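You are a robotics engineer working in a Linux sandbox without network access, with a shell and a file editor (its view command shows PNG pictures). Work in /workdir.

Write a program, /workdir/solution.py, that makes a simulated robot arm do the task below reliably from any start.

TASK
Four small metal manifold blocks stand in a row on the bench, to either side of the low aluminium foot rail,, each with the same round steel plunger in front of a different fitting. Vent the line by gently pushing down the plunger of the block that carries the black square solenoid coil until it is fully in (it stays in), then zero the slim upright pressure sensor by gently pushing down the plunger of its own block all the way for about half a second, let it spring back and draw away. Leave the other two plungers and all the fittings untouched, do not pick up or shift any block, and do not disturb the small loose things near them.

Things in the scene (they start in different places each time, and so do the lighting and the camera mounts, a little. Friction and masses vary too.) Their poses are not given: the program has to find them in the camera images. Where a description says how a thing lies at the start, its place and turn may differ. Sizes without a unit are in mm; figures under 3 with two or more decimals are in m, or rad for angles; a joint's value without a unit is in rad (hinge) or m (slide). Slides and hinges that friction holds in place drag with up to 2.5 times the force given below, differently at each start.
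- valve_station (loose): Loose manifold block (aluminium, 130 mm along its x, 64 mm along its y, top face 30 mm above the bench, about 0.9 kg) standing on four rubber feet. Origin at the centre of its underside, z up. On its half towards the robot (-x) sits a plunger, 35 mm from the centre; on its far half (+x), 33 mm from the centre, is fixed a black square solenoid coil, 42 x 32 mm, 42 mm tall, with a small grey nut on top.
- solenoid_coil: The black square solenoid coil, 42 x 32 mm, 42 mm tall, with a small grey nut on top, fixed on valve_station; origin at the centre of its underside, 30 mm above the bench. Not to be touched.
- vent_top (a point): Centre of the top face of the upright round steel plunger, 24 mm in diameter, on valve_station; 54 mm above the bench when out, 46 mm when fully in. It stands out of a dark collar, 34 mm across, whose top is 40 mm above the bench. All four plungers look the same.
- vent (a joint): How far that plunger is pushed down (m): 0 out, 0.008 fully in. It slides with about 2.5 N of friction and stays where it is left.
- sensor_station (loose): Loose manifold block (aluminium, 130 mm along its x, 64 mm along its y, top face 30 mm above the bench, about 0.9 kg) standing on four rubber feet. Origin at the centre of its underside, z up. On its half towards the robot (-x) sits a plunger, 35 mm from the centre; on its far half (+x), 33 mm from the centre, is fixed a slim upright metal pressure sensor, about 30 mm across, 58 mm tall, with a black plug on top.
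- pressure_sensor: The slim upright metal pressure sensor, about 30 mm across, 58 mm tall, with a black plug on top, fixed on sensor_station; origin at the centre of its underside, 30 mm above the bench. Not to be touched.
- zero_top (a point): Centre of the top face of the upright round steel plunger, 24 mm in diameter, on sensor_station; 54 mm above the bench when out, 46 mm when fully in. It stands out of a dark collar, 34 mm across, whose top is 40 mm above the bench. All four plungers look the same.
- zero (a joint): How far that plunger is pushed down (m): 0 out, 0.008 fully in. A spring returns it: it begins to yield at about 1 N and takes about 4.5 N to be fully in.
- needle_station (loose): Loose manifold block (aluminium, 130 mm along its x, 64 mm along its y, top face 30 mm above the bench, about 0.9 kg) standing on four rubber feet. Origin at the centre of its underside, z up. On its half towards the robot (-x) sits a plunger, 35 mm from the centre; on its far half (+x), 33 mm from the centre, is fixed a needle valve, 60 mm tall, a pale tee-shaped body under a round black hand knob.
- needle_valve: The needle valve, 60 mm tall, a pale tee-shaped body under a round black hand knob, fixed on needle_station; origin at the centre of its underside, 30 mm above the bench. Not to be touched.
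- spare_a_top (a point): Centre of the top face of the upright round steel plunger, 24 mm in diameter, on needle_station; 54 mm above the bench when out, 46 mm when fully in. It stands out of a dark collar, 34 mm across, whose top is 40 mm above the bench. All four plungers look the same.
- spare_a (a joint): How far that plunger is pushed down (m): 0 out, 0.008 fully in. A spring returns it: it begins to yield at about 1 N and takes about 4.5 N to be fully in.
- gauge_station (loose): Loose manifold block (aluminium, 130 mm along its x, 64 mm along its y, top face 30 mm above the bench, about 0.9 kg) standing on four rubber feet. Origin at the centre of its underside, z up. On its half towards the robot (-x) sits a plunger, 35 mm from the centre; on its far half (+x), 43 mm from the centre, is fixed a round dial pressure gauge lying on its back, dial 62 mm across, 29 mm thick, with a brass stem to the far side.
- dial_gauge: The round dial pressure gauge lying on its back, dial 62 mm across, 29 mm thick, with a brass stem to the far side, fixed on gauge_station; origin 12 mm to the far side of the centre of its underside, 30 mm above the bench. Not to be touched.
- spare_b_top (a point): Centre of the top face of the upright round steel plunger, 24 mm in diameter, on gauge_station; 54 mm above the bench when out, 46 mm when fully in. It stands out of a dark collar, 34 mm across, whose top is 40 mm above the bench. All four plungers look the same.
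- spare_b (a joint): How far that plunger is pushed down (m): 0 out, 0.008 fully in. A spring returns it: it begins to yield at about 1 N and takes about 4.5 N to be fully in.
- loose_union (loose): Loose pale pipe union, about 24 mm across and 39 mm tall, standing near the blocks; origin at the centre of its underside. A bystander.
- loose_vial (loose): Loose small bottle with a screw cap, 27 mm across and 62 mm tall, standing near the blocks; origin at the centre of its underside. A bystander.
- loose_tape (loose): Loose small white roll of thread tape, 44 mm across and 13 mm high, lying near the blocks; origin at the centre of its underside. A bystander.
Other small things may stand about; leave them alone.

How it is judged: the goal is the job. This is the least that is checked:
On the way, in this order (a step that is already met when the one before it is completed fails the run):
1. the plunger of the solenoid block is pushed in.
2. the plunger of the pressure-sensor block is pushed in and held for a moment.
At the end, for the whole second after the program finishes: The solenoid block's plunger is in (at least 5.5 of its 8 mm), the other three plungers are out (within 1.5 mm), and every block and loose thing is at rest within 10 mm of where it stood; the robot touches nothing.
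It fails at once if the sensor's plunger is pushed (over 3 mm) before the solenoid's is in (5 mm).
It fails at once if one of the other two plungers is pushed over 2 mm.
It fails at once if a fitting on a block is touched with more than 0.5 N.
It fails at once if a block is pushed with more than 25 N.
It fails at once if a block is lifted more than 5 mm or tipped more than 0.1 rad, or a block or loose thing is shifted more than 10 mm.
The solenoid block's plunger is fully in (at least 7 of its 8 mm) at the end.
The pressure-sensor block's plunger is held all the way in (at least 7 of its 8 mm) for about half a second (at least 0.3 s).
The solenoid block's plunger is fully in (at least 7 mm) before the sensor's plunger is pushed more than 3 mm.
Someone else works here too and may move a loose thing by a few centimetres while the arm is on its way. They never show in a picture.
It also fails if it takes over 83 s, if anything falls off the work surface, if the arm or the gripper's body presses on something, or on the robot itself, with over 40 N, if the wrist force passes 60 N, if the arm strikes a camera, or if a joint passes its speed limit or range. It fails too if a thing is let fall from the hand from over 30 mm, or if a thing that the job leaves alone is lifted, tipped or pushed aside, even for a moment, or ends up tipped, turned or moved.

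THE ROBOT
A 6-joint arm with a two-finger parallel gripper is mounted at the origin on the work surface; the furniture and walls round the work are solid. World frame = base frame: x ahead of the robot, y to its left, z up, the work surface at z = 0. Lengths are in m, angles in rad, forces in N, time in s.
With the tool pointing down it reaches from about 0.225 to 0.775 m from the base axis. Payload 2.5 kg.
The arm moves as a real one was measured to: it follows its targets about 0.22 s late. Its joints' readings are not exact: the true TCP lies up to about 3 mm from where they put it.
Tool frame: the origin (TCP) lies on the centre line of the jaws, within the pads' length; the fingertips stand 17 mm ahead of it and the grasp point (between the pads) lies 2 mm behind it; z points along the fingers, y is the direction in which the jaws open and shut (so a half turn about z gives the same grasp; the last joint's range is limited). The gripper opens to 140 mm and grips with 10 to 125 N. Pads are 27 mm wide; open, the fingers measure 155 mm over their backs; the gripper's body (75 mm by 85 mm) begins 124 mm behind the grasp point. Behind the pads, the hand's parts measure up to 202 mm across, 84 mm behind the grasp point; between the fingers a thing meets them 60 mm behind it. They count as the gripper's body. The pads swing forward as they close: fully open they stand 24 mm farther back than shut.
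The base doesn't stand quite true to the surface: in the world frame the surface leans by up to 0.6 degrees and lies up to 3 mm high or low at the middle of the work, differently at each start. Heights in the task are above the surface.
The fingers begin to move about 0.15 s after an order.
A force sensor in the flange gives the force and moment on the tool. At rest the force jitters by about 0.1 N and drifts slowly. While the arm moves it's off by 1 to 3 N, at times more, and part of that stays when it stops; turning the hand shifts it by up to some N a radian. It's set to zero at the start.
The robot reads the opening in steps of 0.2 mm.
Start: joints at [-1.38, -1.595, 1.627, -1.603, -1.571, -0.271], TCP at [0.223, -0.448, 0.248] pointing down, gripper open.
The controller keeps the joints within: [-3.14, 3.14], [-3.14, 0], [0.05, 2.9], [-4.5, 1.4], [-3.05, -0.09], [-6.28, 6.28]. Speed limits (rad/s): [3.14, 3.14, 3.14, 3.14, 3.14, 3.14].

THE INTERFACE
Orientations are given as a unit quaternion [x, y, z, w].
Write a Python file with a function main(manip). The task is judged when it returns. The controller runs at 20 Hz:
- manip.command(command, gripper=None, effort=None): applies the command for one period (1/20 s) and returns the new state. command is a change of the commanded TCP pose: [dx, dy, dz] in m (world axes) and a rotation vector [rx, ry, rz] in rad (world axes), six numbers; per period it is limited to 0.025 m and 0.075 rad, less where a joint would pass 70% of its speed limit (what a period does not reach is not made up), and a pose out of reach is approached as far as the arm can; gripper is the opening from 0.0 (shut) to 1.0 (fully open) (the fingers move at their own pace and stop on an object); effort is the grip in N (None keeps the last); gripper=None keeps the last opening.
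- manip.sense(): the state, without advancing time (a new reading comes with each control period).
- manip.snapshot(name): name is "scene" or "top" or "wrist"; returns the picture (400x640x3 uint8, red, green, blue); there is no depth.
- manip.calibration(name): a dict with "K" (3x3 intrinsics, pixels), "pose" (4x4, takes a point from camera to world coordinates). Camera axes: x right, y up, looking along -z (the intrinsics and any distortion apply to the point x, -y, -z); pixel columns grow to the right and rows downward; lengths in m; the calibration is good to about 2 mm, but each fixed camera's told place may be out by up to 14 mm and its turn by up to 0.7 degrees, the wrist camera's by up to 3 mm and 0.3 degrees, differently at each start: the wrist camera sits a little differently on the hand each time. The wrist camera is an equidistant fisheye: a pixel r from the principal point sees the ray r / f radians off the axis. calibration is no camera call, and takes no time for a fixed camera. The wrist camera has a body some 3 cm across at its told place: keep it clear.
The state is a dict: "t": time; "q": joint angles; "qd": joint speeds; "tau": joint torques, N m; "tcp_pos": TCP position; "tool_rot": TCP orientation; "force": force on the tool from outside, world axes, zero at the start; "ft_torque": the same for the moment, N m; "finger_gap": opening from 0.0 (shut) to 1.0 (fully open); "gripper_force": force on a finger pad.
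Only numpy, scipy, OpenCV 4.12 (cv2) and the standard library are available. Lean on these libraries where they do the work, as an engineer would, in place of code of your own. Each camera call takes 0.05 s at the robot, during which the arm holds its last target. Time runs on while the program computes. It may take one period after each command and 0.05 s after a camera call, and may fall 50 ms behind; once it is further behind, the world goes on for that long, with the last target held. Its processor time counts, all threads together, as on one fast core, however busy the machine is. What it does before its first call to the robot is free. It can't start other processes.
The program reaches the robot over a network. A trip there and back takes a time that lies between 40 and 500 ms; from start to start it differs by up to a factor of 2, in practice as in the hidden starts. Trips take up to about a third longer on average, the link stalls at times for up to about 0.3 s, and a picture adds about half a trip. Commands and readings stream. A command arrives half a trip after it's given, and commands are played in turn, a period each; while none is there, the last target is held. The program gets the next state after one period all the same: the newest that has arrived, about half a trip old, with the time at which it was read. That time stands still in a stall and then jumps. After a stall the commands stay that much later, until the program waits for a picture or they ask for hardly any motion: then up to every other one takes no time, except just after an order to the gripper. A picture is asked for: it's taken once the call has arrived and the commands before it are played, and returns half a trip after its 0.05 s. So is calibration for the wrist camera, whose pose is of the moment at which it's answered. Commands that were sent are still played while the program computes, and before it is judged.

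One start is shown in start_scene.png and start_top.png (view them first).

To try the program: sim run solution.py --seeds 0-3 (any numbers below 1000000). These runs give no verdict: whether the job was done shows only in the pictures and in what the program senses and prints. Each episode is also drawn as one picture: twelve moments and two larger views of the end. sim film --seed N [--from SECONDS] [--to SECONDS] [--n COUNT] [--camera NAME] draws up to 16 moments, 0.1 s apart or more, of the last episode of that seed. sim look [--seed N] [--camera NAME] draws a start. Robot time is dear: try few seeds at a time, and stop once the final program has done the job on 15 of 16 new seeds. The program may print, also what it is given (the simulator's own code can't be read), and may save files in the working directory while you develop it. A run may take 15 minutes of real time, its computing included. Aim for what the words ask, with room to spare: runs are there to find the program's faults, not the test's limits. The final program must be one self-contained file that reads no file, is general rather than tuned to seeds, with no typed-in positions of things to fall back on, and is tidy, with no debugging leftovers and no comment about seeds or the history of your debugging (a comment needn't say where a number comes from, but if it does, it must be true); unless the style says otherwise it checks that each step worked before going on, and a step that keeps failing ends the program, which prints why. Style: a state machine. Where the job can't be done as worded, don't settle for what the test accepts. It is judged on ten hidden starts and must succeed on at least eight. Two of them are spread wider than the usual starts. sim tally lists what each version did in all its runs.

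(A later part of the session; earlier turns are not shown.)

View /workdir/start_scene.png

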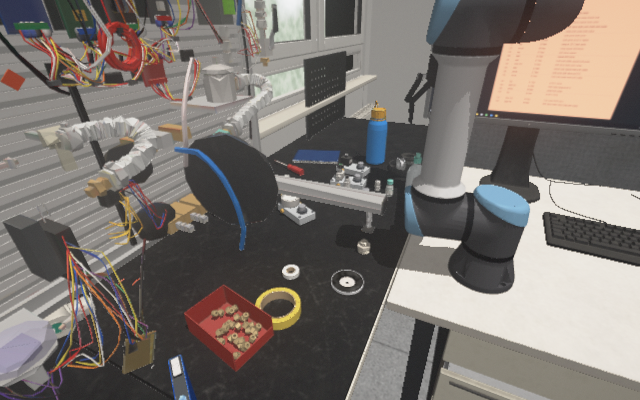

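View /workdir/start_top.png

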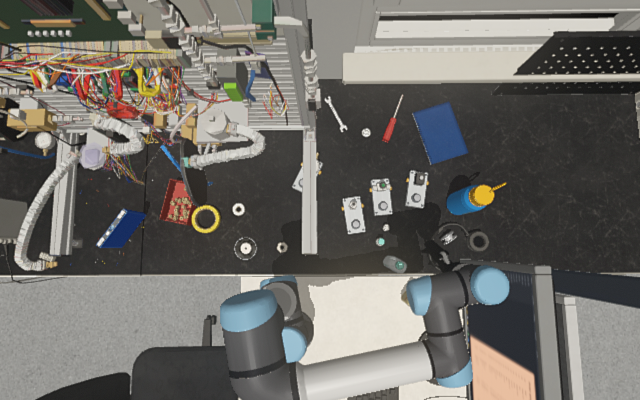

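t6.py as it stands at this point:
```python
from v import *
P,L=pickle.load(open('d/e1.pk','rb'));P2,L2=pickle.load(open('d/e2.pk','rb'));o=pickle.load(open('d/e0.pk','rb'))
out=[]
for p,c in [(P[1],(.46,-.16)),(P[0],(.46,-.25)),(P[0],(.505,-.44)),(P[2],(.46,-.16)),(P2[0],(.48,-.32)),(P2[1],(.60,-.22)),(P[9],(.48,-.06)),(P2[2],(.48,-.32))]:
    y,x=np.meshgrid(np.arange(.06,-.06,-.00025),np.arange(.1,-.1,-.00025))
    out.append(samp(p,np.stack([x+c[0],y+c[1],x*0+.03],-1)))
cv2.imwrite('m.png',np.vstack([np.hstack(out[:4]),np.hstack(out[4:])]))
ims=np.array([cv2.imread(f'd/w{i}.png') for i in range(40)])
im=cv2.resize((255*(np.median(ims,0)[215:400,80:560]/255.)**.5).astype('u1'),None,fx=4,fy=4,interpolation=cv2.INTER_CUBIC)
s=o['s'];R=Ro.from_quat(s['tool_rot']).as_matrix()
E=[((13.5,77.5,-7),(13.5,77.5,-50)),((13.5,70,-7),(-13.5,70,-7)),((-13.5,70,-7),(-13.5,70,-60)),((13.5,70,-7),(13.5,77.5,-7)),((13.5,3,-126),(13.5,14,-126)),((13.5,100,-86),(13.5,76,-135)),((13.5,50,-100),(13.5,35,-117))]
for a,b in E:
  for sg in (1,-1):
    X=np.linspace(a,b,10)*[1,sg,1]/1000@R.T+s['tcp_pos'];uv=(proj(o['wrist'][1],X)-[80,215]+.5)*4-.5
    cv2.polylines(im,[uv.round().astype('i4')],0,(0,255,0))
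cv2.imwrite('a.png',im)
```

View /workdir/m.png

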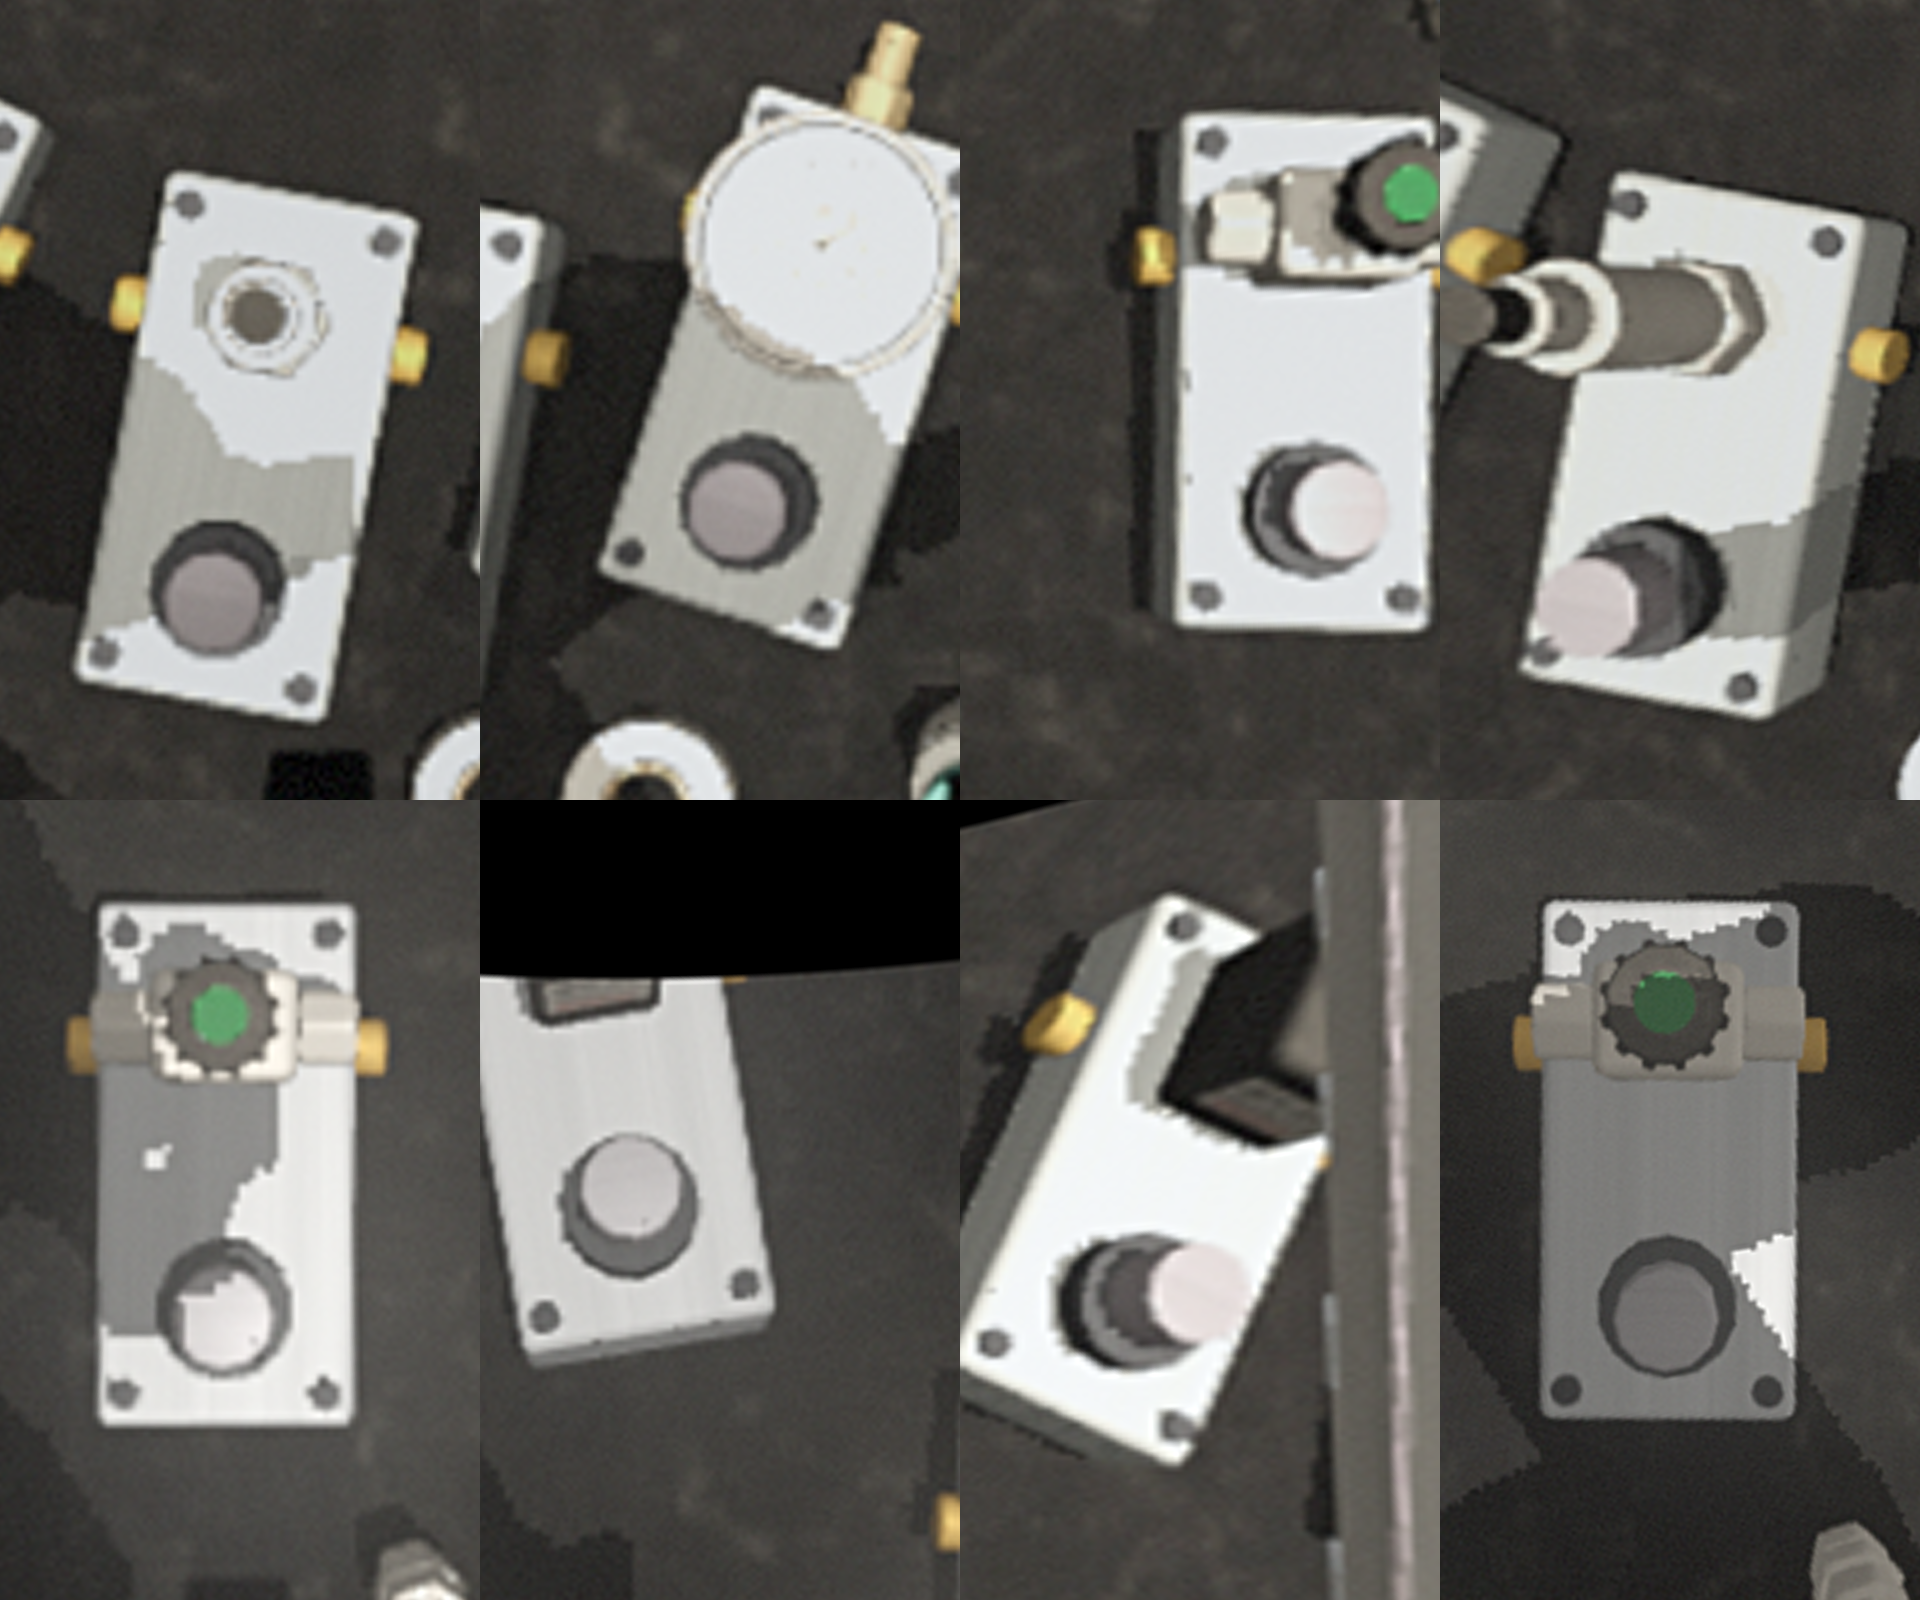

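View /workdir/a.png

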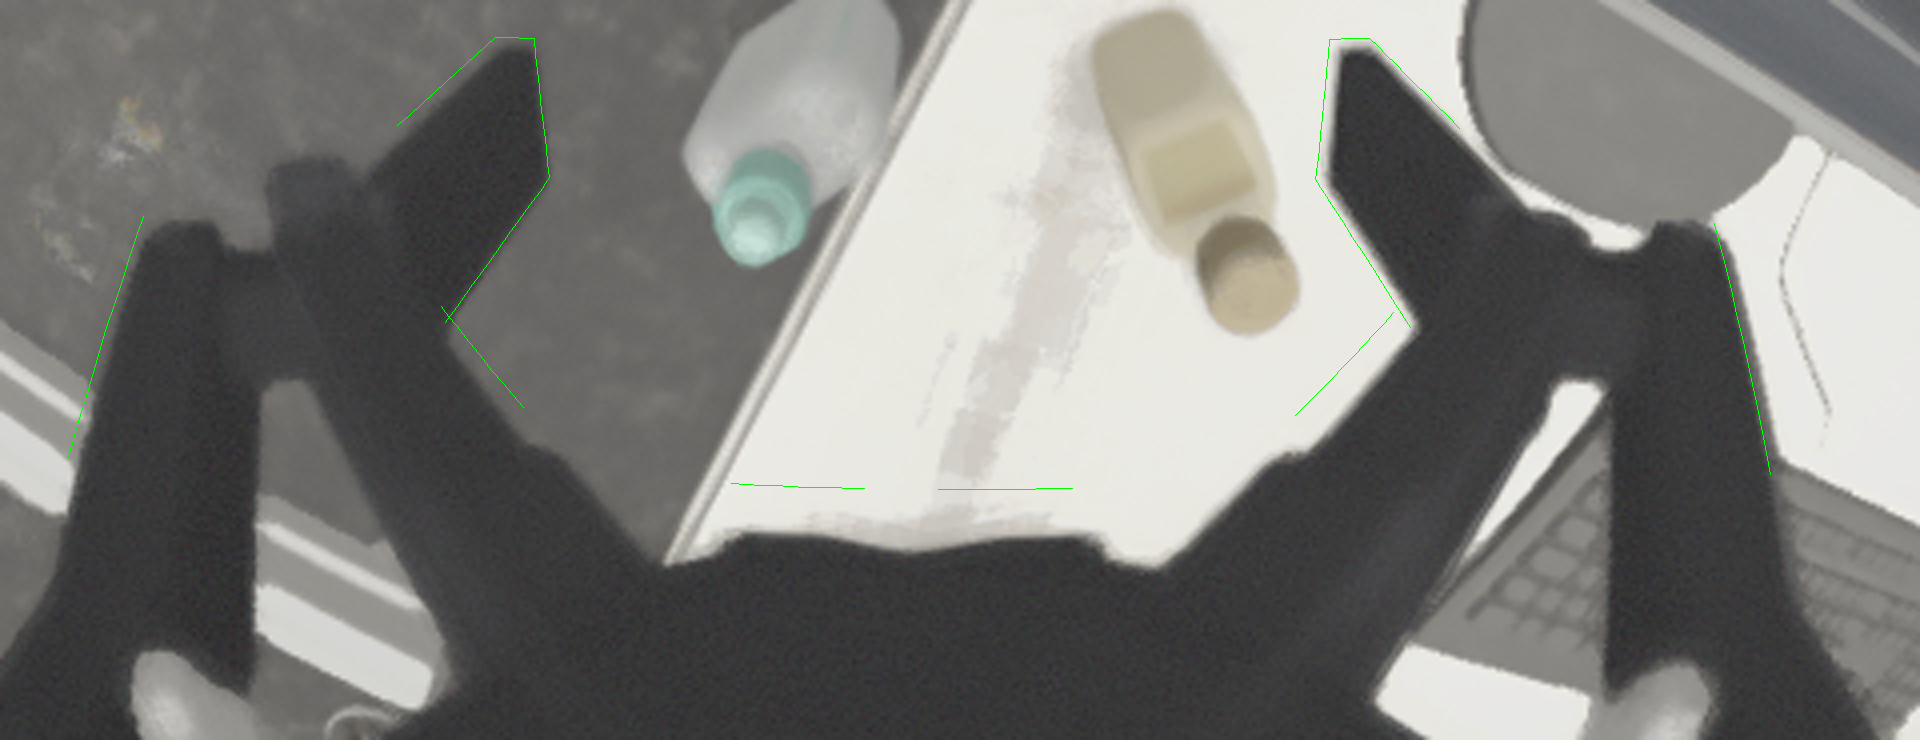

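```bash
cd /workdir; cat > solution.py <<'E'
"""Vent the line, then zero the pressure sensor, by pressing two of four plungers.

The wrist camera finds the blocks from both sides of the raised rail and tells them apart
by their fittings. For each plunger a planner picks a hand pose that keeps clear of
everything: the shut fingertips from above where there is room, otherwise one finger of the
open hand, slanted in under the rail. The press ends when the end stop is felt.

Units are m, rad, N and s, except in tables that are multiplied by MM.
"""
import itertools
from dataclasses import dataclass, field, replace
from enum import Enum, auto

import cv2
import numpy as np
from scipy.optimize import least_squares
from scipy.spatial.transform import Rotation

cv2.setNumThreads(1)

MM = 1e-3
PERIOD = 0.05
UP = np.array([0.0, 0.0, 1.0])
SHUT, OPEN = 0.0, 1.0

TOP_FACE = 30 * MM
PLUNGER_X = -35 * MM
PLUNGER_OUT = 54 * MM
STROKE = 8 * MM


class StepFailed(Exception):
    """A step did not have the result that it should have."""


# ---------------------------------------------------------------------------- geometry

def frame(position=(0, 0, 0), rotation=None):
    pose = np.eye(4)
    pose[:3, 3] = position
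    if rotation is not None:
        pose[:3, :3] = rotation.as_matrix()
    return pose


def shifted(pose, offset):
    moved = pose.copy()
    moved[..., :3, 3] += offset
    return moved


def transform(pose, points):
    """Apply one pose, or a stack of poses, to an (n, 3) array of points."""
    return points @ np.swapaxes(pose[..., :3, :3], -1, -2) + pose[..., None, :3, 3]


def lattice(*axes):
    return np.stack(np.meshgrid(*axes, indexing="ij"), -1).reshape(-1, len(axes))


def hand_rotation(lean, bearing, roll):
    """The hand leans from upright towards `bearing`; at roll 0 the camera is on its upper side."""
    return Rotation.from_euler("ZYZ", [bearing, lean - np.pi, -roll])


@dataclass
class Box:
    """An oriented box grown by `radius`; `berth` is the clearance wanted from it."""
    pose: np.ndarray
    half: np.ndarray
    berth: float = 0.0
    radius: float = 0.0

    @classmethod
    def between(cls, low, high, berth=0):
        """From two opposite corners, all in mm."""
        low, high = np.array(low) * MM, np.array(high) * MM
        return cls(frame((low + high) / 2), (high - low) / 2, berth * MM)

    @classmethod
    def rod(cls, start, end, radius, berth):
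        """A capsule, all in mm."""
        start, end = np.array(start) * MM, np.array(end) * MM
        turn = Rotation.align_vectors([end - start], [UP])[0]
        half = UP * np.linalg.norm(end - start) / 2
        return cls(frame((start + end) / 2, turn), half, berth * MM, radius * MM)

    def placed(self, pose):
        return replace(self, pose=pose @ self.pose)

    def local(self, points):
        return (points - self.pose[:3, 3]) @ self.pose[:3, :3]

    def distance(self, points):
        outside = np.maximum(np.abs(self.local(points)) - self.half, 0)
        return np.sqrt(np.einsum("...i,...i", outside, outside)) - self.radius

    def hides(self, eye, points, margin):
        """Whether the box, grown by `margin`, cuts the sight line to each point."""
        origin = self.local(eye)
        ray = self.local(points) - origin + 1e-12
        enter, leave = 0.0, 1.0
        for axis, half in enumerate(self.half + self.radius + margin):
            ends = (-half - origin[axis]) / ray[:, axis], (half - origin[axis]) / ray[:, axis]
            enter = np.maximum(enter, np.minimum(*ends))
            leave = np.minimum(leave, np.maximum(*ends))
        return enter < leave

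    def skin(self, spacing):
        """Points on the surface, at most `spacing` apart along each axis."""
        counts = np.ceil(2 * self.half / spacing).astype(int) + 1
        unit = lattice(*(np.linspace(-1, 1, n) for n in counts))
        return transform(self.pose, unit[np.abs(unit).max(1) == 1] * self.half)


# ---------------------------------------------------------------------------- the robot's shape

DH_D = (0.163, 0.0, 0.0, 0.134, 0.1, 0.1)
DH_A = (0.0, -0.425, -0.392, 0.0, 0.0, 0.0)
DH_ALPHA = (np.pi / 2, 0.0, 0.0, np.pi / 2, -np.pi / 2, 0.0)
BASE = frame(rotation=Rotation.from_euler("z", np.pi))
FLANGE_TO_TCP = frame((0, 0, 0.2269), Rotation.from_euler("z", -np.pi / 2))
JOINT_LOW = np.array([-2.9, -2.9, 0.3, -4.3, -2.85, -4.0])
JOINT_HIGH = np.array([2.9, -0.2, 2.65, 1.2, -0.3, 4.0])


def link_frames(q):
    """The base frame and the six link frames, for an (n, 6) array of joint angles."""
    frames = [np.broadcast_to(BASE, (len(q), 4, 4))]
    for angle, d, a, alpha in zip(q.T, DH_D, DH_A, DH_ALPHA):
        turn = np.tile(np.eye(4), (len(q), 1, 1))
        turn[:, :3, :3] = Rotation.from_euler("z", angle).as_matrix()
        frames.append(frames[-1] @ turn @ frame((a, 0, d), Rotation.from_euler("x", alpha)))
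    return frames


def tcp_poses(q):
    return link_frames(q)[-1] @ FLANGE_TO_TCP


def joints_for(poses):
    """Elbow-up joint angles for an (n, 4, 4) stack of TCP poses; NaN where out of range."""
    flange = BASE @ poses @ np.linalg.inv(FLANGE_TO_TCP)
    x6, y6, z6, origin = (flange[:, :3, k] for k in range(4))
    wrist = origin - DH_D[5] * z6
    upper, fore = DH_A[1:3]
    with np.errstate(invalid="ignore"):
        q1 = np.arctan2(-wrist[:, 1], -wrist[:, 0]) - np.arcsin(DH_D[3] / np.hypot(*wrist.T[:2]))
        x1 = np.stack([np.cos(q1), np.sin(q1), 0 * q1], 1)
        z1 = np.cross(x1, UP)
        q5 = -np.arccos(np.vecdot(z6, z1))
        q6 = np.arctan2(np.vecdot(y6, z1), -np.vecdot(x6, z1))
        z4 = -np.sin(q6)[:, None] * x6 - np.cos(q6)[:, None] * y6
        tip = wrist - DH_D[4] * z4
        u, v = np.vecdot(tip, x1), tip[:, 2] - DH_D[0]
        q3 = np.arccos((u * u + v * v - upper ** 2 - fore ** 2) / (2 * upper * fore))
        q2 = np.arctan2(v, u) - np.arctan2(fore * np.sin(q3), upper + fore * np.cos(q3))
        q4 = np.arctan2(np.vecdot(z4, x1), -z4[:, 2]) - q2 - q3
        middle = (JOINT_LOW + JOINT_HIGH) / 2
        q = (np.stack([q1, q2, q3, q4, q5, q6], 1) - middle + np.pi) % (2 * np.pi) + middle - np.pi
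    q[~((q > JOINT_LOW) & (q < JOINT_HIGH)).all(1)] = np.nan
    return q


def finger_boxes(links):
    """Both fingers' boxes, from one finger's links: (y, z) ends, half thickness, half width."""
    boxes = []
    for (start, end, thickness, width), side in itertools.product(links, (1, -1)):
        start, end = (np.array([0, side * y, z]) * MM for y, z in (start, end))
        along = end - start
        turn = Rotation.from_euler("x", np.arctan2(-along[1], along[2]))
        half = np.array([width * MM, thickness * MM, np.linalg.norm(along) / 2])
        boxes.append(Box(frame((start + end) / 2, turn), half))
    return boxes


FINGERS = {  # the pads come first
    SHUT: finger_boxes([((3.75, 17), (3.75, -48), 3.75, 13.5), ((10, -10), (10, -55), 4, 10),
                        ((9, -46), (13, -130), 9, 20), ((26, -54), (44, -128), 7, 14),
                        ((42, -124), (58, -148), 8, 14)]),
    OPEN: finger_boxes([((73.75, -7), (73.75, -72), 3.75, 13.5), ((80, -34), (80, -78), 4, 10),
                        ((82, -72), (26, -136), 9, 20), ((97, -79), (62, -160), 7, 14)]),
}
PALM = Box.between((-37.5, -42.5, -227), (37.5, 42.5, -126))
PAD_POINTS = {jaw: np.vstack([box.skin(np.array([14, 8, 3]) * MM) for box in boxes[:2]])
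              for jaw, boxes in FINGERS.items()}
HAND_POINTS = {jaw: np.vstack([PAD_POINTS[jaw], PALM.skin(30 * MM)]
                              + [box.skin(np.array([20, 18, 12]) * MM) for box in boxes[2:]])
               for jaw, boxes in FINGERS.items()}
CAMERA_POINT = np.array([[79, 0, -207]]) * MM


def arm_spheres(frames):
    """(centres, radius) for the upper arm, forearm, wrist, and gripper body with camera."""
    origins = [link[:, :3, 3] for link in frames]
    tcp = frames[-1] @ FLANGE_TO_TCP
    aside = 0.138 * frames[1][:, :3, 2]
    upper = np.linspace(origins[1] + aside, origins[2] + aside, 8, axis=1)
    fore = np.linspace(origins[2], origins[3], 9, axis=1)
    wrist = np.stack([(origins[3] + origins[4]) / 2, origins[4], origins[5]], 1)
    body = transform(tcp, np.array([[0, 0, -0.26], [0, 0, -0.21], [0, 0, -0.15]]))
    return (upper, 0.06), (fore, 0.055), (wrist, 0.062), (body, 0.048), \
        (transform(tcp, CAMERA_POINT), 0.025)


def room_around(points, radius, obstacles):
    """For each row of points, the least clearance from an obstacle, as a share of its berth."""
    room = np.full(len(points), 2.0)
    centres = points.mean(1)
    reach = np.linalg.norm(points - centres[:, None], axis=2).max(1) + radius
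    for box in obstacles:
        near = box.distance(centres) - reach < 2 * box.berth
        if near.any():
            gap = box.distance(points[near]).min(1) - radius
            room[near] = np.minimum(room[near], gap / box.berth)
    return room


def robot_room(q, jaws, obstacles):
    """The whole robot's clearance from the obstacles and itself, as a share of what is wanted."""
    frames = link_frames(q)
    upper, fore, wrist, body, camera = arm_spheres(frames)
    tcp = frames[-1] @ FLANGE_TO_TCP
    rooms = [room_around(*part, obstacles) for part in (fore, wrist, body, camera)]
    rooms += [room_around(transform(tcp, HAND_POINTS[jaw]), 0, obstacles) for jaw in jaws]
    for (a, ra), (b, rb) in ((upper, wrist), (upper, body), (upper, camera),
                             (fore, body), (fore, camera)):
        gap = np.linalg.norm(a[:, :, None] - b[:, None], axis=3).min((1, 2)) - ra - rb
        rooms.append(gap / (20 * MM))
    return np.min(rooms, 0)


# ---------------------------------------------------------------------------- the work cell

# The fixed furniture to keep out of, measured from the cameras' pictures; heights are above
# the bench.
RAIL = Box.between((275, -90, 80), (700, -41, 119), berth=8)
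FURNITURE = [
    RAIL,
    Box.between((-300, -900, -50), (900, 900, 0), berth=20),      # bench
    Box.between((300, -82, 0), (335, -42, 80), berth=12),         # the rail's foot
    Box.between((650, -95, 80), (700, -42, 165), berth=15),       # the rail's bracket
    Box.between((690, -100, 0), (800, 900, 1200), berth=25),      # instrument panel
    Box.between((605, -115, 460), (700, 400, 1200), berth=25),    # pipework on the panel
    Box.between((570, 70, 400), (700, 220, 500), berth=25),       # shelf
    Box.between((420, 240, 100), (630, 330, 380), berth=25),      # hanging disc and tube
    Box.rod((600, 110, 455), (565, 45, 425), 25, berth=25),       # hose
    Box.rod((565, 45, 420), (535, 260, 375), 22, berth=25),
    Box.between((-500, -700, 0), (250, -560, 700), berth=25),     # monitor
    Box.rod((455, -595, 0), (455, -595, 250), 48, berth=25),      # flask
    Box.rod((240, -352, 0), (240, -352, 145), 32, berth=25),      # bottles
    Box.rod((123, -401, 0), (123, -401, 170), 28, berth=25),
    Box.rod((0, 0, 0), (0, 0, 170), 85, berth=25),                # the robot's own base
]

BLOCK_BODY = Box.between((-65, -32, 0), (65, 32, 30), berth=10)
BLOCK_PORTS = Box.between((22, -42, 5), (42, 42, 26), berth=10)
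COLLAR = Box.between((-52, -17, 30), (-18, 17, 40), berth=3)
PLUNGER = Box.between((-47, -12, 30), (-23, 12, 54), berth=14)
FITTINGS = {
    "solenoid": [Box.between((12, -18, 30), (54, 18, 80), berth=18)],
    "sensor": [Box.between((18, -15, 30), (48, 15, 90), berth=18)],
    "needle": [Box.between((16, -34, 30), (50, 34, 65), berth=18),
               Box.between((18, -15, 30), (48, 15, 92), berth=18)],
    "gauge": [Box.between((12, -31, 30), (74, 31, 60), berth=18),
              Box.between((74, -9, 35), (100, 9, 54), berth=18)],
}
LOOSE_HEIGHT, LOOSE_BERTH = 65 * MM, 25 * MM


@dataclass
class Block:
    place: np.ndarray  # x, y, z of the centre of the underside, and yaw
    kind: str = None

    @property
    def pose(self):
        return frame(self.place[:3], Rotation.from_euler("z", self.place[3]))

    @property
    def plunger_top(self):
        return transform(self.pose, np.array([[PLUNGER_X, 0, PLUNGER_OUT]]))[0]

    def placed(self, boxes):
        pose = self.pose
        return [box.placed(pose) for box in boxes]

    def raised_parts(self):
        return self.placed([COLLAR, PLUNGER] + FITTINGS.get(self.kind, []))

    def all_parts(self):
        return self.placed([BLOCK_BODY, BLOCK_PORTS]) + self.raised_parts()


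@dataclass
class Scene:
    blocks: dict
    loose: list = field(default_factory=list)

    def obstacles(self, target):
        """Everything to keep clear of, which is all but the plunger of the target block."""
        block = self.blocks[target]
        boxes = [box.placed(frame(UP * block.place[2])) for box in FURNITURE]
        boxes += block.placed([BLOCK_BODY, BLOCK_PORTS, COLLAR] + FITTINGS[target])
        for other in self.blocks.values():
            if other is not block:
                boxes += other.all_parts()
        return boxes + self.loose


# ---------------------------------------------------------------------------- seeing

@dataclass
class Camera:
    intrinsics: np.ndarray
    mount: np.ndarray  # camera to tool

    def project(self, points, tcp=np.eye(4)):
        """Equidistant fisheye projection, with the tool at `tcp`."""
        pose = tcp @ self.mount
        ray = (points - pose[:3, 3]) @ pose[:3, :3] * (1, -1, -1)
        aside = np.hypot(ray[..., :1], ray[..., 1:2]) + 1e-12
        angles = ray[..., :2] * np.arctan2(aside, ray[..., 2:]) / aside
        return angles * np.diag(self.intrinsics)[:2] + self.intrinsics[:2, 2]


class View:
    """A wrist picture, with the pose of the hand when it was taken."""

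    def __init__(self, image, camera, tcp, jaw):
        self.colour = image.astype(np.float32)
        self.grey = cv2.cvtColor(self.colour, cv2.COLOR_RGB2GRAY)
        self.camera, self.tcp = camera, tcp
        self.hand = [box.placed(tcp) for box in FINGERS[jaw] + [PALM]]

    @property
    def eye(self):
        return (self.tcp @ self.camera.mount)[:3, 3]

    def project(self, points):
        return self.camera.project(points, self.tcp)

    def sees(self, points, screens=()):
        """Whether each point is in the picture and not behind the hand, the rail or a screen."""
        pixels, eye = self.project(points), self.eye
        seen = ((pixels > 4) & (pixels < np.array(self.grey.shape[::-1]) - 5)).all(1)
        for boxes, margin in ((self.hand + [RAIL], 3 * MM), (screens, 1 * MM)):
            for box in boxes:
                seen[seen] = ~box.hides(eye, points[seen], margin)
        return seen


def sample(image, pixels):
    """Interpolate an image at a (rows, columns, 2) array of pixel positions."""
    return cv2.remap(image, pixels.astype(np.float32), None, cv2.INTER_LINEAR,
                     borderMode=cv2.BORDER_REPLICATE)


def edgels(corners, count):
    """Cut a polyline into (n, 2, 3) short edges; each has its bright side on its left."""
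    points = np.concatenate([np.linspace(a, b, count, endpoint=False)
                             for a, b in itertools.pairwise(corners)] + [corners[-1:]])
    return np.stack([points[:-1], points[1:]], 1) * MM


def circle_edgels(centre, radius, count):
    """The rim of a disc that is brighter than its surround."""
    angles = np.linspace(0, 2 * np.pi, count + 1)
    ring = np.stack([np.cos(angles), np.sin(angles), 0 * angles], 1)
    return edgels(centre + ring * radius / np.cos(np.pi / count), 1)


def reverse(edges):
    return edges[:, ::-1]


def pad_outline():
    """The outline of the open pads, as the wrist camera sees it."""
    pad = np.concatenate([edgels(np.array(line), count) for line, count in (
        ([(13.5, 77.5, -35), (13.5, 77.5, -10)], 8), ([(13.5, 76, -7), (13.5, 71.5, -7)], 4),
        ([(11, 70, -7), (-11, 70, -7)], 10), ([(-13.5, 70, -11), (-13.5, 70, -50)], 12))])
    return np.concatenate([reverse(pad), pad * (1, -1, 1)])


def block_outline():
    """The sides of a block's top face and its four dark screws."""
    long_side = edgels(np.array([(-61, -32, 30), (61, -32, 30)]), 30)
    short_side = edgels(np.array([(65, -28, 30), (65, 28, 30)]), 14)
    sides = np.concatenate([long_side, short_side])
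    screws = [reverse(circle_edgels((x, y, 30), 3.7, 10)) for x in (-57, 57) for y in (-25, 25)]
    return np.concatenate([sides, sides * (-1, -1, 1)] + screws)


PAD_OUTLINE = pad_outline()
BLOCK_OUTLINE = block_outline()


def middles_and_normals(pixels):
    """For projected edges: their middles, and unit normals towards the bright side."""
    along = pixels[:, 1] - pixels[:, 0]
    along /= np.linalg.norm(along, axis=1, keepdims=True)
    return pixels.mean(1), np.stack([along[:, 1], -along[:, 0]], 1)


def find_edges(grey, middles, normals, reach):
    """The steepest rise in brightness within `reach` pixels of each edge, and if it is clear."""
    steps = np.arange(-reach - 1.5, reach + 1.6, 0.5)
    profile = sample(grey, middles[:, None] + steps[:, None] * normals[:, None])
    rise = profile[:, 4:] - profile[:, :-4]
    offsets = steps[2:-2]
    peak = np.argmax(rise[:, 1:-1] * (1 - 0.4 * (offsets[1:-1] / reach) ** 2), 1) + 1
    rows = np.arange(len(rise))
    before, best, after = (rise[rows, peak + k] for k in (-1, 0, 1))
    clear = (best > 5 + 0.1 * profile[rows, peak + 2]) & (best >= np.maximum(before, after) - 1)
    nudge = np.clip((after - before) / (4 * best - 2 * before - 2 * after + 1e-6), -1, 1)
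    return middles + (offsets[peak] + 0.5 * nudge)[:, None] * normals, clear


def fit_edges(pictures, project, start, spread, reaches):
    """Adjust parameters until `project(parameters)`, edges for each picture, lies on real edges.

    Returns the parameters and the share of the edges that were found where they should be.
    """
    def misses(parameters):
        middles = np.concatenate([pixels.mean(1) for pixels in project(parameters)])
        return np.vecdot(middles - found, normals)[clear]

    def residuals(scaled):
        return np.r_[misses(start + scaled * spread) / 0.5, scaled]

    scaled = np.zeros(len(start))
    for reach in reaches:
        edges = [middles_and_normals(pixels) for pixels in project(start + scaled * spread)]
        matches = [find_edges(grey, *edge, reach) for grey, edge in zip(pictures, edges)]
        found, clear = (np.concatenate(column) for column in zip(*matches))
        normals = np.concatenate([normal for _, normal in edges])
        scaled = least_squares(residuals, scaled, loss="cauchy", f_scale=reach / 2, max_nfev=10).x
    fitted = start + scaled * spread
    return fitted, np.sum(np.abs(misses(fitted)) < 1) / len(clear)


def calibrate_mount(camera, views):
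    """Correct the camera's place on the hand from the outline of the open pads."""
    def mounted(error):
        return replace(camera, mount=camera.mount @ frame(error[:3], Rotation.from_rotvec(error[3:])))

    def project(error):
        return [mounted(error).project(PAD_OUTLINE)] * len(views)

    error, share = fit_edges([view.grey for view in views], project, np.zeros(6),
                             np.repeat([2 * MM, 0.002], 3), (8, 5, 3, 2))
    if share < 0.4:
        raise StepFailed("the fingertips are not where the wrist camera should see them")
    camera.mount = mounted(error).mount


def refine_block(block, views, screens):
    """Fit a block's outline to the views; returns it, and how many edges confirm it of how many."""
    middles = transform(block.pose, BLOCK_OUTLINE.mean(1))
    screens = screens + block.raised_parts()
    shown = [(view, BLOCK_OUTLINE[view.sees(middles, screens)]) for view in views]
    shown = [(view, edges) for view, edges in shown if len(edges)]
    count = sum(len(edges) for _, edges in shown)
    if not count:
        return block, 0.0, 0

    def project(place):
        pose = Block(place).pose
        return [view.project(transform(pose, edges)) for view, edges in shown]

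    place, share = fit_edges([view.grey for view, _ in shown], project, block.place,
                             np.array([5 * MM, 5 * MM, 2 * MM, 0.1]), (4, 2.5, 1.5))
    return Block(place, block.kind), share, count


class Mosaic:
    """A level patch above the bench, each cell taken from the nearest view that shows it."""
    CELL = 2 * MM

    def __init__(self, views, low, high, height, screens=()):
        xs, ys = (np.arange(a, b, self.CELL) for a, b in zip(low, high))
        points = lattice(xs, ys, [height])
        self.points = points.reshape(len(xs), len(ys), 3)
        shape = self.points.shape[:2]
        nearest = np.full(shape, np.inf)
        self.grey = np.zeros(shape, np.float32)
        self.slope = np.zeros(shape + (2,), np.float32)
        for view in views:
            grey = sample(view.grey, view.project(self.points))
            distance = np.linalg.norm(self.points - view.eye, axis=2)
            use = view.sees(points, screens).reshape(shape) & (distance < nearest)
            smooth = cv2.GaussianBlur(np.log(grey + 20), (0, 0), 0.9)
            self.slope[use] = np.dstack(np.gradient(smooth))[use]
            self.grey[use], nearest[use] = grey[use], distance[use]
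        self.seen = np.isfinite(nearest)

    def block_candidates(self, yaws, count):
        """The `count` places that look most like a block's top face."""
        field_ = self.slope / np.hypot(np.linalg.norm(self.slope, axis=2, keepdims=True), 0.08)
        seen = self.seen.astype(np.float32)
        scores = np.array([self.outline_score(field_, seen, yaw) for yaw in yaws])
        best, best_yaw = scores.max(0), yaws[scores.argmax(0)]
        blocks = []
        for _ in range(count):
            cell = np.unravel_index(best.argmax(), best.shape)
            centre = self.points[cell]
            blocks.append(Block(np.r_[centre - UP * TOP_FACE, best_yaw[cell]]))
            best[np.linalg.norm(self.points - centre, axis=2) < 20 * MM] = -1
        return blocks

    def outline_score(self, directions, seen, yaw):
        """How well a block's outline at this yaw, centred on each cell, matches the edges."""
        edges = transform(Block(np.r_[0, 0, 0, yaw]).pose, BLOCK_OUTLINE)[..., :2]
        middles, normals = middles_and_normals(edges)
        border = round(75 * MM / self.CELL)
        padded = np.pad(np.dstack([directions, seen]).transpose(2, 0, 1),
                        ((0, 0), (border, border), (border, border)))
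        match, weight = np.zeros((2,) + seen.shape, np.float32)
        rows, columns = seen.shape
        cells = np.round(middles / self.CELL).astype(int) + border
        for (i, j), (nx, ny) in zip(cells, -normals.astype(np.float32)):
            window = padded[:, i:i + rows, j:j + columns]
            match += nx * window[0] + ny * window[1]
            weight += window[2]
        return match / (weight + 30)

    def bright_things(self):
        """Keep-out boxes round whatever stands out from the dark bench."""
        bench = np.median(self.grey[self.seen])
        bright = (self.seen & (self.grey > 1.4 * bench + 20)).astype(np.uint8)
        bright = cv2.morphologyEx(bright, cv2.MORPH_OPEN, np.ones((3, 3), np.uint8))
        count, labels = cv2.connectedComponents(bright)
        boxes = []
        for label in range(1, count):
            centre, size, angle = cv2.minAreaRect(self.points[labels == label, :2].astype(np.float32))
            pose = frame((*centre, LOOSE_HEIGHT / 2), Rotation.from_euler("z", angle, degrees=True))
            boxes.append(Box(pose, np.r_[size, LOOSE_HEIGHT] / 2, LOOSE_BERTH))
        return boxes


WORK_LOW, WORK_HIGH = (0.28, -0.60), (0.76, 0.32)
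MIN_SHARE, MIN_EDGES = 0.5, 24


def find_blocks(views):
    mosaic = Mosaic(views, WORK_LOW, WORK_HIGH, TOP_FACE)
    fits = [refine_block(block, views, [])
            for block in mosaic.block_candidates(np.radians(np.arange(-66, 67, 3)), 8)]
    blocks = []
    for block, share, count in sorted(fits, key=lambda fit: -fit[1] * fit[2] / (fit[2] + 30)):
        apart = all(np.linalg.norm((block.place - other.place)[:2]) > 55 * MM for other in blocks)
        if apart and share > 0.35 and count >= MIN_EDGES:
            blocks.append(block)
    if len(blocks) < len(FITTINGS):
        raise StepFailed(f"found only {len(blocks)} of the four blocks")
    return blocks[:len(FITTINGS)]


def fitting_evidence(block, views):
    """For each kind of fitting, from -1 to 1: seen to be absent, not seen, seen to be there."""
    def colours(xs, ys, z):
        points = transform(block.pose, lattice(xs, ys, [z]) * MM)
        for view in sorted(views, key=lambda view: np.linalg.norm(view.eye - points[0])):
            seen = view.sees(points)
            if seen.mean() > 0.4:
                return sample(view.colour, view.project(points)[None])[0][seen].T + 1
        return None

    evidence = dict.fromkeys(FITTINGS, 0.0)
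    face = colours(np.linspace(-60, 5, 12), (-25, -21, 21, 25), 30)
    coil = colours(np.linspace(16, 50, 7), np.linspace(-12, 12, 5), 32)
    if face is not None and coil is not None:
        evidence["solenoid"] = (0.45 - np.percentile(coil.mean(0), 70) / np.median(face)) / 0.2
    knob = colours(np.linspace(28, 38, 5), np.linspace(-5, 5, 5), 89)
    if knob is not None:  # the needle valve's knob has a green centre
        red, green, blue = knob
        evidence["needle"] = (np.percentile(1 - np.maximum(red, blue) / green, 80) - 0.13) / 0.1
    stem = colours(np.linspace(78, 92, 6), np.linspace(-4, 4, 5), 44)
    if stem is not None:  # the gauge's stem is brass
        red, green, blue = stem
        evidence["gauge"] = (np.percentile((red - blue) / (red + 40), 60) - 0.16) / 0.1
    return {kind: np.clip(value, -1, 1) for kind, value in evidence.items()}


def identify(blocks, views, targets):
    """Name the blocks; the sensor's is the one that carries none of the other three fittings."""
    evidence = [fitting_evidence(block, views) for block in blocks]
    ranked = sorted(((sum(seen[kind] for seen, kind in zip(evidence, kinds)), kinds)
                     for kinds in itertools.permutations(FITTINGS)), reverse=True)
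    score, kinds = ranked[0]
    rival = max(other_score for other_score, other in ranked
                if any(other.index(target) != kinds.index(target) for target in targets))
    if score - rival < 0.7:
        raise StepFailed("the fittings cannot be told apart")
    return {kind: Block(block.place, kind) for block, kind in zip(blocks, kinds)}


def track_block(block, view, screens):
    """Find a block again in one view, also if it was moved; None if it is not to be seen."""
    fit, share, count = refine_block(block, [view], screens)
    if share < 0.75 or count < MIN_EDGES:
        centre = block.place[:2]
        mosaic = Mosaic([view], centre - 0.14, centre + 0.14, block.place[2] + TOP_FACE)
        yaws = block.place[3] + np.radians(np.arange(-30, 31, 3))
        for guess in mosaic.block_candidates(yaws, 3):
            moved, *quality = refine_block(replace(guess, kind=block.kind), [view], screens)
            near = np.linalg.norm(moved.place[:2] - centre) < 60 * MM
            if near and quality[1] >= MIN_EDGES and quality[0] > share + 0.15:
                fit, (share, count) = moved, quality
    return fit if share >= MIN_SHARE and count >= MIN_EDGES else None


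def find_loose_things(blocks, views):
    parts = [box for block in blocks.values() for box in block.all_parts()]
    screens = [replace(box, radius=4 * MM) for box in parts + FURNITURE[2:4]]
    return Mosaic(views, WORK_LOW, WORK_HIGH, 0.0, screens).bright_things()


# ---------------------------------------------------------------------------- planning

HOVER = 4 * MM        # the fingertip's height over the plunger before the press
BACK_OFF = 50 * MM    # the straight last leg, along the fingers
ENTRY_HEIGHT = 0.16   # a fingertip this high is above the rail and the fittings
LEAST_ROOM = 0.45


@dataclass
class Press:
    """A way to press a plunger: the jaw opening and the hand's pose at first touch."""
    jaw: float
    grip: np.ndarray  # the TCP pose, with its position taken from the plunger's top centre
    cost: float

    def touch(self, block):
        return shifted(self.grip, block.plunger_top)

    def waypoints(self, block):
        """The TCP poses of entry, stand-off, hover and the plunger fully in."""
        touch = self.touch(block)
        hover = shifted(touch, UP * HOVER)
        standoff = shifted(hover, -BACK_OFF * touch[:3, 2])
        rise = ENTRY_HEIGHT - PLUNGER_OUT - HOVER + BACK_OFF * touch[2, 2]
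        entry = shifted(standoff, rise * (UP - 0.5 * touch[:3, 2] * (1, 1, 0)))
        return np.array([entry, standoff, hover, shifted(touch, -UP * STROKE)])


def press_options():
    """Every way to press that is considered, the plainest first."""
    quarter = np.pi / 2
    shut = itertools.product([SHUT], range(0, 51, 10), quarter * np.arange(4))
    single = itertools.product([OPEN], range(30, 81, 5), (quarter, -quarter))
    options = []
    for (jaw, lean, roll), bearing in itertools.product(itertools.chain(shut, single),
                                                        np.radians(np.arange(0, 360, 15))):
        if (lean == 0 and roll != 0) or (lean > 0 and np.cos(bearing) > 0.51):
            continue
        rotation = hand_rotation(np.radians(lean), bearing, roll)
        pads = rotation.apply(PAD_POINTS[jaw])
        lowest = pads[pads[:, 2] < pads[:, 2].min() + 1e-6].mean(0)
        camera_turn = 1 - rotation.as_matrix()[0, 0]
        for offset in (0, 4, 7.5) if lean else (0,):
            spot = offset * MM * np.array([np.cos(bearing), np.sin(bearing), 0])
            cost = 0.003 * lean + 0.02 * offset + 0.15 * jaw + 0.05 * camera_turn
            options.append(Press(jaw, frame(spot - lowest, rotation), cost))
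    return sorted(options, key=lambda option: option.cost)


PRESS_OPTIONS = press_options()


def press_room(presses, block, obstacles, needed):
    """The room along each press's way in; the check is cut short once it is below `needed`."""
    waypoints = np.array([press.waypoints(block) for press in presses])
    jaws = np.array([press.jaw for press in presses])
    room = np.full(len(presses), 2.0)
    for stage in (2, 3, 1, 0, 1.5, 1.75, 1.25, 0.75, 0.5, 0.25):
        leg = min(int(stage), 2)
        poses = waypoints[:, leg] + (stage - leg) * (waypoints[:, leg + 1] - waypoints[:, leg])
        q = joints_for(poses)
        room[np.isnan(q[:, 0])] = -np.inf
        for jaw in (SHUT, OPEN):
            rows = (jaws == jaw) & (room > needed)
            if rows.any():
                shapes = (SHUT, OPEN) if stage == 0 else (jaw,)
                room[rows] = np.minimum(room[rows], robot_room(q[rows], shapes, obstacles))
    return room


def plan_press(scene, target):
    """The press with the best balance of room and plainness."""
    block, obstacles = scene.blocks[target], scene.obstacles(target)
    best, best_merit = None, -np.inf
    for batch in itertools.batched(PRESS_OPTIONS, 100):
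        needed = np.maximum(best_merit + np.array([press.cost for press in batch]), LEAST_ROOM)
        if needed[0] >= 1.2:
            break
        rooms = np.minimum(press_room(batch, block, obstacles, needed), 1.2)
        for press, room in zip(batch, rooms):
            if room > LEAST_ROOM and room - press.cost > best_merit:
                best, best_merit = press, room - press.cost
    if best is None:
        raise StepFailed(f"no finger can reach the {target} block's plunger without touching "
                         "the rail or something else")
    return best


def lookout(x, y, z, lean):
    """A TCP pose with the hand leaning back towards the robot and the camera on the far side."""
    return frame((x, y, z), hand_rotation(np.radians(lean), np.pi, 0))


SURVEYS = [(lookout(0.42, -0.30, 0.19, 12), lookout(0.41, 0.11, 0.18, 16)),
           (lookout(0.42, 0.08, 0.17, 22), lookout(0.46, -0.26, 0.17, 8))]
CROSSINGS = [lookout(0.40, y, 0.24, 10) for y in (-0.25, -0.08, 0.05)]


def travel_time(start, end):
    """The time for a smooth move between two sets of joint angles."""
    tcp = tcp_poses(np.array([start, end]))
    turn = Rotation.from_matrix(tcp[1, :3, :3] @ tcp[0, :3, :3].T).magnitude()
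    distance = np.linalg.norm(tcp[1, :3, 3] - tcp[0, :3, 3])
    return 0.4 + max(distance / 0.25, turn / 0.8, np.abs(end - start).max() / 0.9)


def plan_route(start, goal, obstacles):
    """The quickest chain of joint moves between two TCP poses that is clear at any opening."""
    ends = np.array([start, goal])
    first, last = joints_for(ends)
    vias = joints_for(np.concatenate([shifted(ends, UP * 0.07), CROSSINGS]))
    vias = vias[~np.isnan(vias[:, 0])]
    nodes = [first, *vias, last]
    pairs = list(itertools.permutations(range(len(nodes)), 2))
    times = {pair: travel_time(*(nodes[k] for k in pair)) for pair in pairs}
    routes = [(0, *middle, len(nodes) - 1) for length in range(3)
              for middle in itertools.permutations(range(1, len(nodes) - 1), length)]
    routes.sort(key=lambda route: sum(times[leg] for leg in itertools.pairwise(route)))
    enough = min(1.0, 0.9 * robot_room(np.array([first, last]), (SHUT, OPEN), obstacles).min())
    clear = {}
    for route in routes:
        for a, b in itertools.pairwise(route):
            if (a, b) not in clear:
                q = np.linspace(nodes[a], nodes[b], int(12 * times[a, b]))
                clear[a, b] = robot_room(q, (SHUT, OPEN), obstacles).min() > max(enough, 0)
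            if not clear[a, b]:
                break
        else:
            return [nodes[k] for k in route]
    raise StepFailed("there is no clear route for the arm")


# ---------------------------------------------------------------------------- moving

def ease(duration):
    """Shares of a move, one for each period, starting and ending at rest."""
    steps = int(np.ceil(duration / PERIOD))
    return (1 - np.cos(np.pi * np.arange(1, steps + 1) / steps)) / 2


class Arm:
    """Streams TCP targets and keeps track of the one that was last sent."""

    def __init__(self, manip):
        self.manip = manip
        self.state = manip.sense()
        self.target = self.pose
        self.jaw = OPEN
        told = manip.calibration("wrist")
        self.camera = Camera(np.array(told["K"]), np.linalg.inv(self.pose) @ told["pose"])

    @property
    def pose(self):
        return frame(self.state["tcp_pos"], Rotation.from_quat(self.state["tool_rot"]))

    def send(self, pose):
        turn = Rotation.from_matrix(pose[:3, :3] @ self.target[:3, :3].T).as_rotvec()
        step = np.r_[pose[:3, 3] - self.target[:3, 3], turn]
        self.state = self.manip.command(step, gripper=self.jaw)
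        self.target = pose

    def hold(self, duration):
        for _ in range(round(duration / PERIOD)):
            self.send(self.target)

    def follow(self, route):
        for start, end in itertools.pairwise(route):
            shares = ease(travel_time(start, end))[:, None]
            for pose in tcp_poses(start + shares * (end - start)):
                self.send(pose)

    def slide(self, goal, speed):
        """Move in a straight line, keeping the hand's orientation."""
        start, way = self.target, goal[:3, 3] - self.target[:3, 3]
        for share in ease(0.2 + np.linalg.norm(way) / speed):
            self.send(shifted(start, share * way))

    def look(self):
        """Let the arm come to rest and take a wrist picture."""
        self.hold(0.45)
        for _ in range(6):
            image = self.manip.snapshot("wrist")
            self.state = self.manip.sense()
            off = np.abs(self.pose - self.target).max()
            if off < 1 * MM and abs(self.state["finger_gap"] - self.jaw) < 0.02:
                return View(image, self.camera, self.pose, self.jaw)
            self.hold(0.2)
        raise StepFailed("the arm did not reach its target")

#PRESS
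E
cat > t7.py <<'E'
from solution import *
import pickle,time
np.set_printoptions(precision=4,suppress=True,linewidth=150)
P,L=pickle.load(open('d/e1.pk','rb'));P2,L2=pickle.load(open('d/e2.pk','rb'));o=pickle.load(open('d/e0.pk','rb'))
ps=lambda s:frame(s['tcp_pos'],Rotation.from_quat(s['tool_rot']))
S=[l[0] for l in L[::30]];q=np.array([s['q'] for s in S]);T=np.array([ps(s) for s in S])
print(abs(tcp_poses(q)-T).max(),abs(joints_for(T)-q).max(),len(PRESS_OPTIONS),{k:len(v) for k,v in HAND_POINTS.items()})
print(lookout(.4,0,.2,20))
m0=np.linalg.inv(ps(o['s']))@o['wrist'][1]['pose'];K=o['wrist'][1]['K']
import solution
fe=solution.fit_edges
def fe2(*a):
    r=fe(*a);print(r[0]*1000,round(r[1],2));return r
solution.fit_edges=fe2
for i in range(40):
    c=Camera(K,m0.copy());v=View(cv2.imread(f'd/w{i}.png')[...,::-1],c,ps(o['s']),OPEN)
    try: calibrate_mount(c,[v])
    except StepFailed as e: print(e)
for a,b in SURVEYS:
    print([(p@m0)[:3,3] for p in (a,b)],robot_room(joints_for(np.array([a,b,ps(o['s'])])),(0,1),FURNITURE))
print(plan_route(ps(o['s']),SURVEYS[0][0],FURNITURE),plan_route(*SURVEYS[0],FURNITURE))
E
python3 t7.py
```

```text
3.399999999975645e-05 0.00014843404691133877 2166 {0.0: 636, 1.0: 600}
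[[ 0.9397 -0.      0.342   0.4   ]
 [-0.     -1.     -0.      0.    ]
 [ 0.342   0.     -0.9397  0.2   ]
 [ 0.      0.      0.      1.    ]]
[ 0.9315  2.6175 -1.7147  0.3655 10.6677  0.706 ] 0.75
[ 0.9028  1.3392 -1.5874  1.1318 -0.9049 -3.0632] 0.6
[-1.5371 -2.8906  0.1302 25.0054  0.525   1.5508] 0.69
[-1.1954 -5.3802 -1.991  28.9862 -0.5479 -0.2664] 0.63
[-1.0699 -1.5472  0.4258  0.5543 -0.3509 -1.7213] 0.66
[-1.824  -8.6068 -0.334  31.0073  0.127   1.5922] 0.74
[-2.0207 -4.2923 -3.0986 26.1681 -0.5928 -0.189 ] 0.72
[-0.0661  0.8702 -2.3384  1.0874  0.937   0.8586] 0.59
[-0.2194 -6.5283 -1.0245 38.7527  0.3396  3.3415] 0.65
[-2.2321 -4.1575 -1.321  21.8315  0.1644 -0.1496] 0.72
[1.1123 1.5488 0.0491 0.9875 0.3782 1.3586] 0.57
[-2.097  -3.0861  0.5926 25.9804  0.9217  1.4101] 0.76
[-0.5664  0.7418 -3.3126 -0.2084  0.4086  1.8793] 0.59
[-2.6424 -0.1079 -2.804   1.1679  0.3511  0.2111] 0.72
[-1.6395  0.9768 -1.5638  1.1181 -0.2078 -1.0383] 0.59
[ 1.8494  0.9406 -2.9784  0.456   0.0325  0.6743] 0.62
[-0.7249 -2.9852 -1.705  25.5916 -0.1127  1.2328] 0.78
[-0.6814 -1.2478 -4.2124  0.6886  0.1978 -0.1228] 0.63
[-1.4394  1.5475 -3.3159  0.8639  0.3975  0.9412] 0.63
[ 0.6135  0.0427 -1.6514  1.053   0.529   0.6431] 0.69
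[-0.7764  0.9563 -2.4344  0.6738  0.8067 -0.6944] 0.65
[-1.3215 -1.2852 -2.8839  0.6081  0.5475 -0.1134] 0.6
[-1.6047  0.1362 -0.7506  0.6456 -0.1269 -0.9625] 0.65
[-1.4216 -5.3822 -2.568  35.8682  0.3313  1.0983] 0.78
[ 1.6036 -2.1428 -1.2864  0.3719  0.9515  2.9131] 0.63
[ 0.9372  1.8898 -1.1458  0.4222 -0.703  -2.9054] 0.57
[-0.2501 -1.5751 -1.5131 19.8851  0.0984  0.5929] 0.75
[-3.0898 -0.9749 -0.9352  0.7195  0.2753 -0.5152] 0.65
[ 0.1395 -2.1894 -1.329   0.3957  0.1321  0.1195] 0.68
[ 2.0088  2.6355 -2.5289  0.0695 13.682   0.4005] 0.66
[-0.9932 -4.6677  0.6064 29.1951 -0.2931 -0.5239] 0.63
[-3.4771 -1.4978 -2.5179  0.6067  0.4067 -0.3572] 0.63
[-0.5111  0.1336 -3.1115  0.9069  0.0708 -0.2587] 0.63
[-0.7524 -3.3513 -2.2714  0.4658  0.7932 -0.6059] 0.68
[-0.1394 -3.86   -0.8796 29.012   0.2768  1.089 ] 0.69
[ 0.9058  1.7312  0.7572  0.6987  9.8846 -0.3852] 0.66
[ 3.4006  0.0011 -0.273  -0.1828 23.056   0.0829] 0.71
[-0.4001 -0.4898  0.281  -0.1385  0.2504  0.8356] 0.65
[-1.4485 -4.5174 -0.8188 30.9366  0.4771  2.1123] 0.69
[-2.1673 -0.1714 -1.5617 -0.0897  0.4818  0.4514] 0.54
[array([ 0.4539, -0.3044,  0.4091]), array([0.4285, 0.1056, 0.4009])] [2.     1.3086 0.6961]
[array([0.4153, 0.0756, 0.3917]), array([ 0.5091, -0.2644,  0.3862])] [2.     2.     0.6961]
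[array([-1.3803, -1.5945,  1.6271, -1.6034, -1.5708, -0.2713]), array([-0.9997, -1.6619,  1.8881, -1.9113, -1.395 , -0.9896])] [array([-0.9997, -1.6619,  1.8881, -1.9113, -1.395 , -0.9896]), array([-0.0761, -1.9767,  2.1998, -2.0723, -1.5498, -0.0732])]
```

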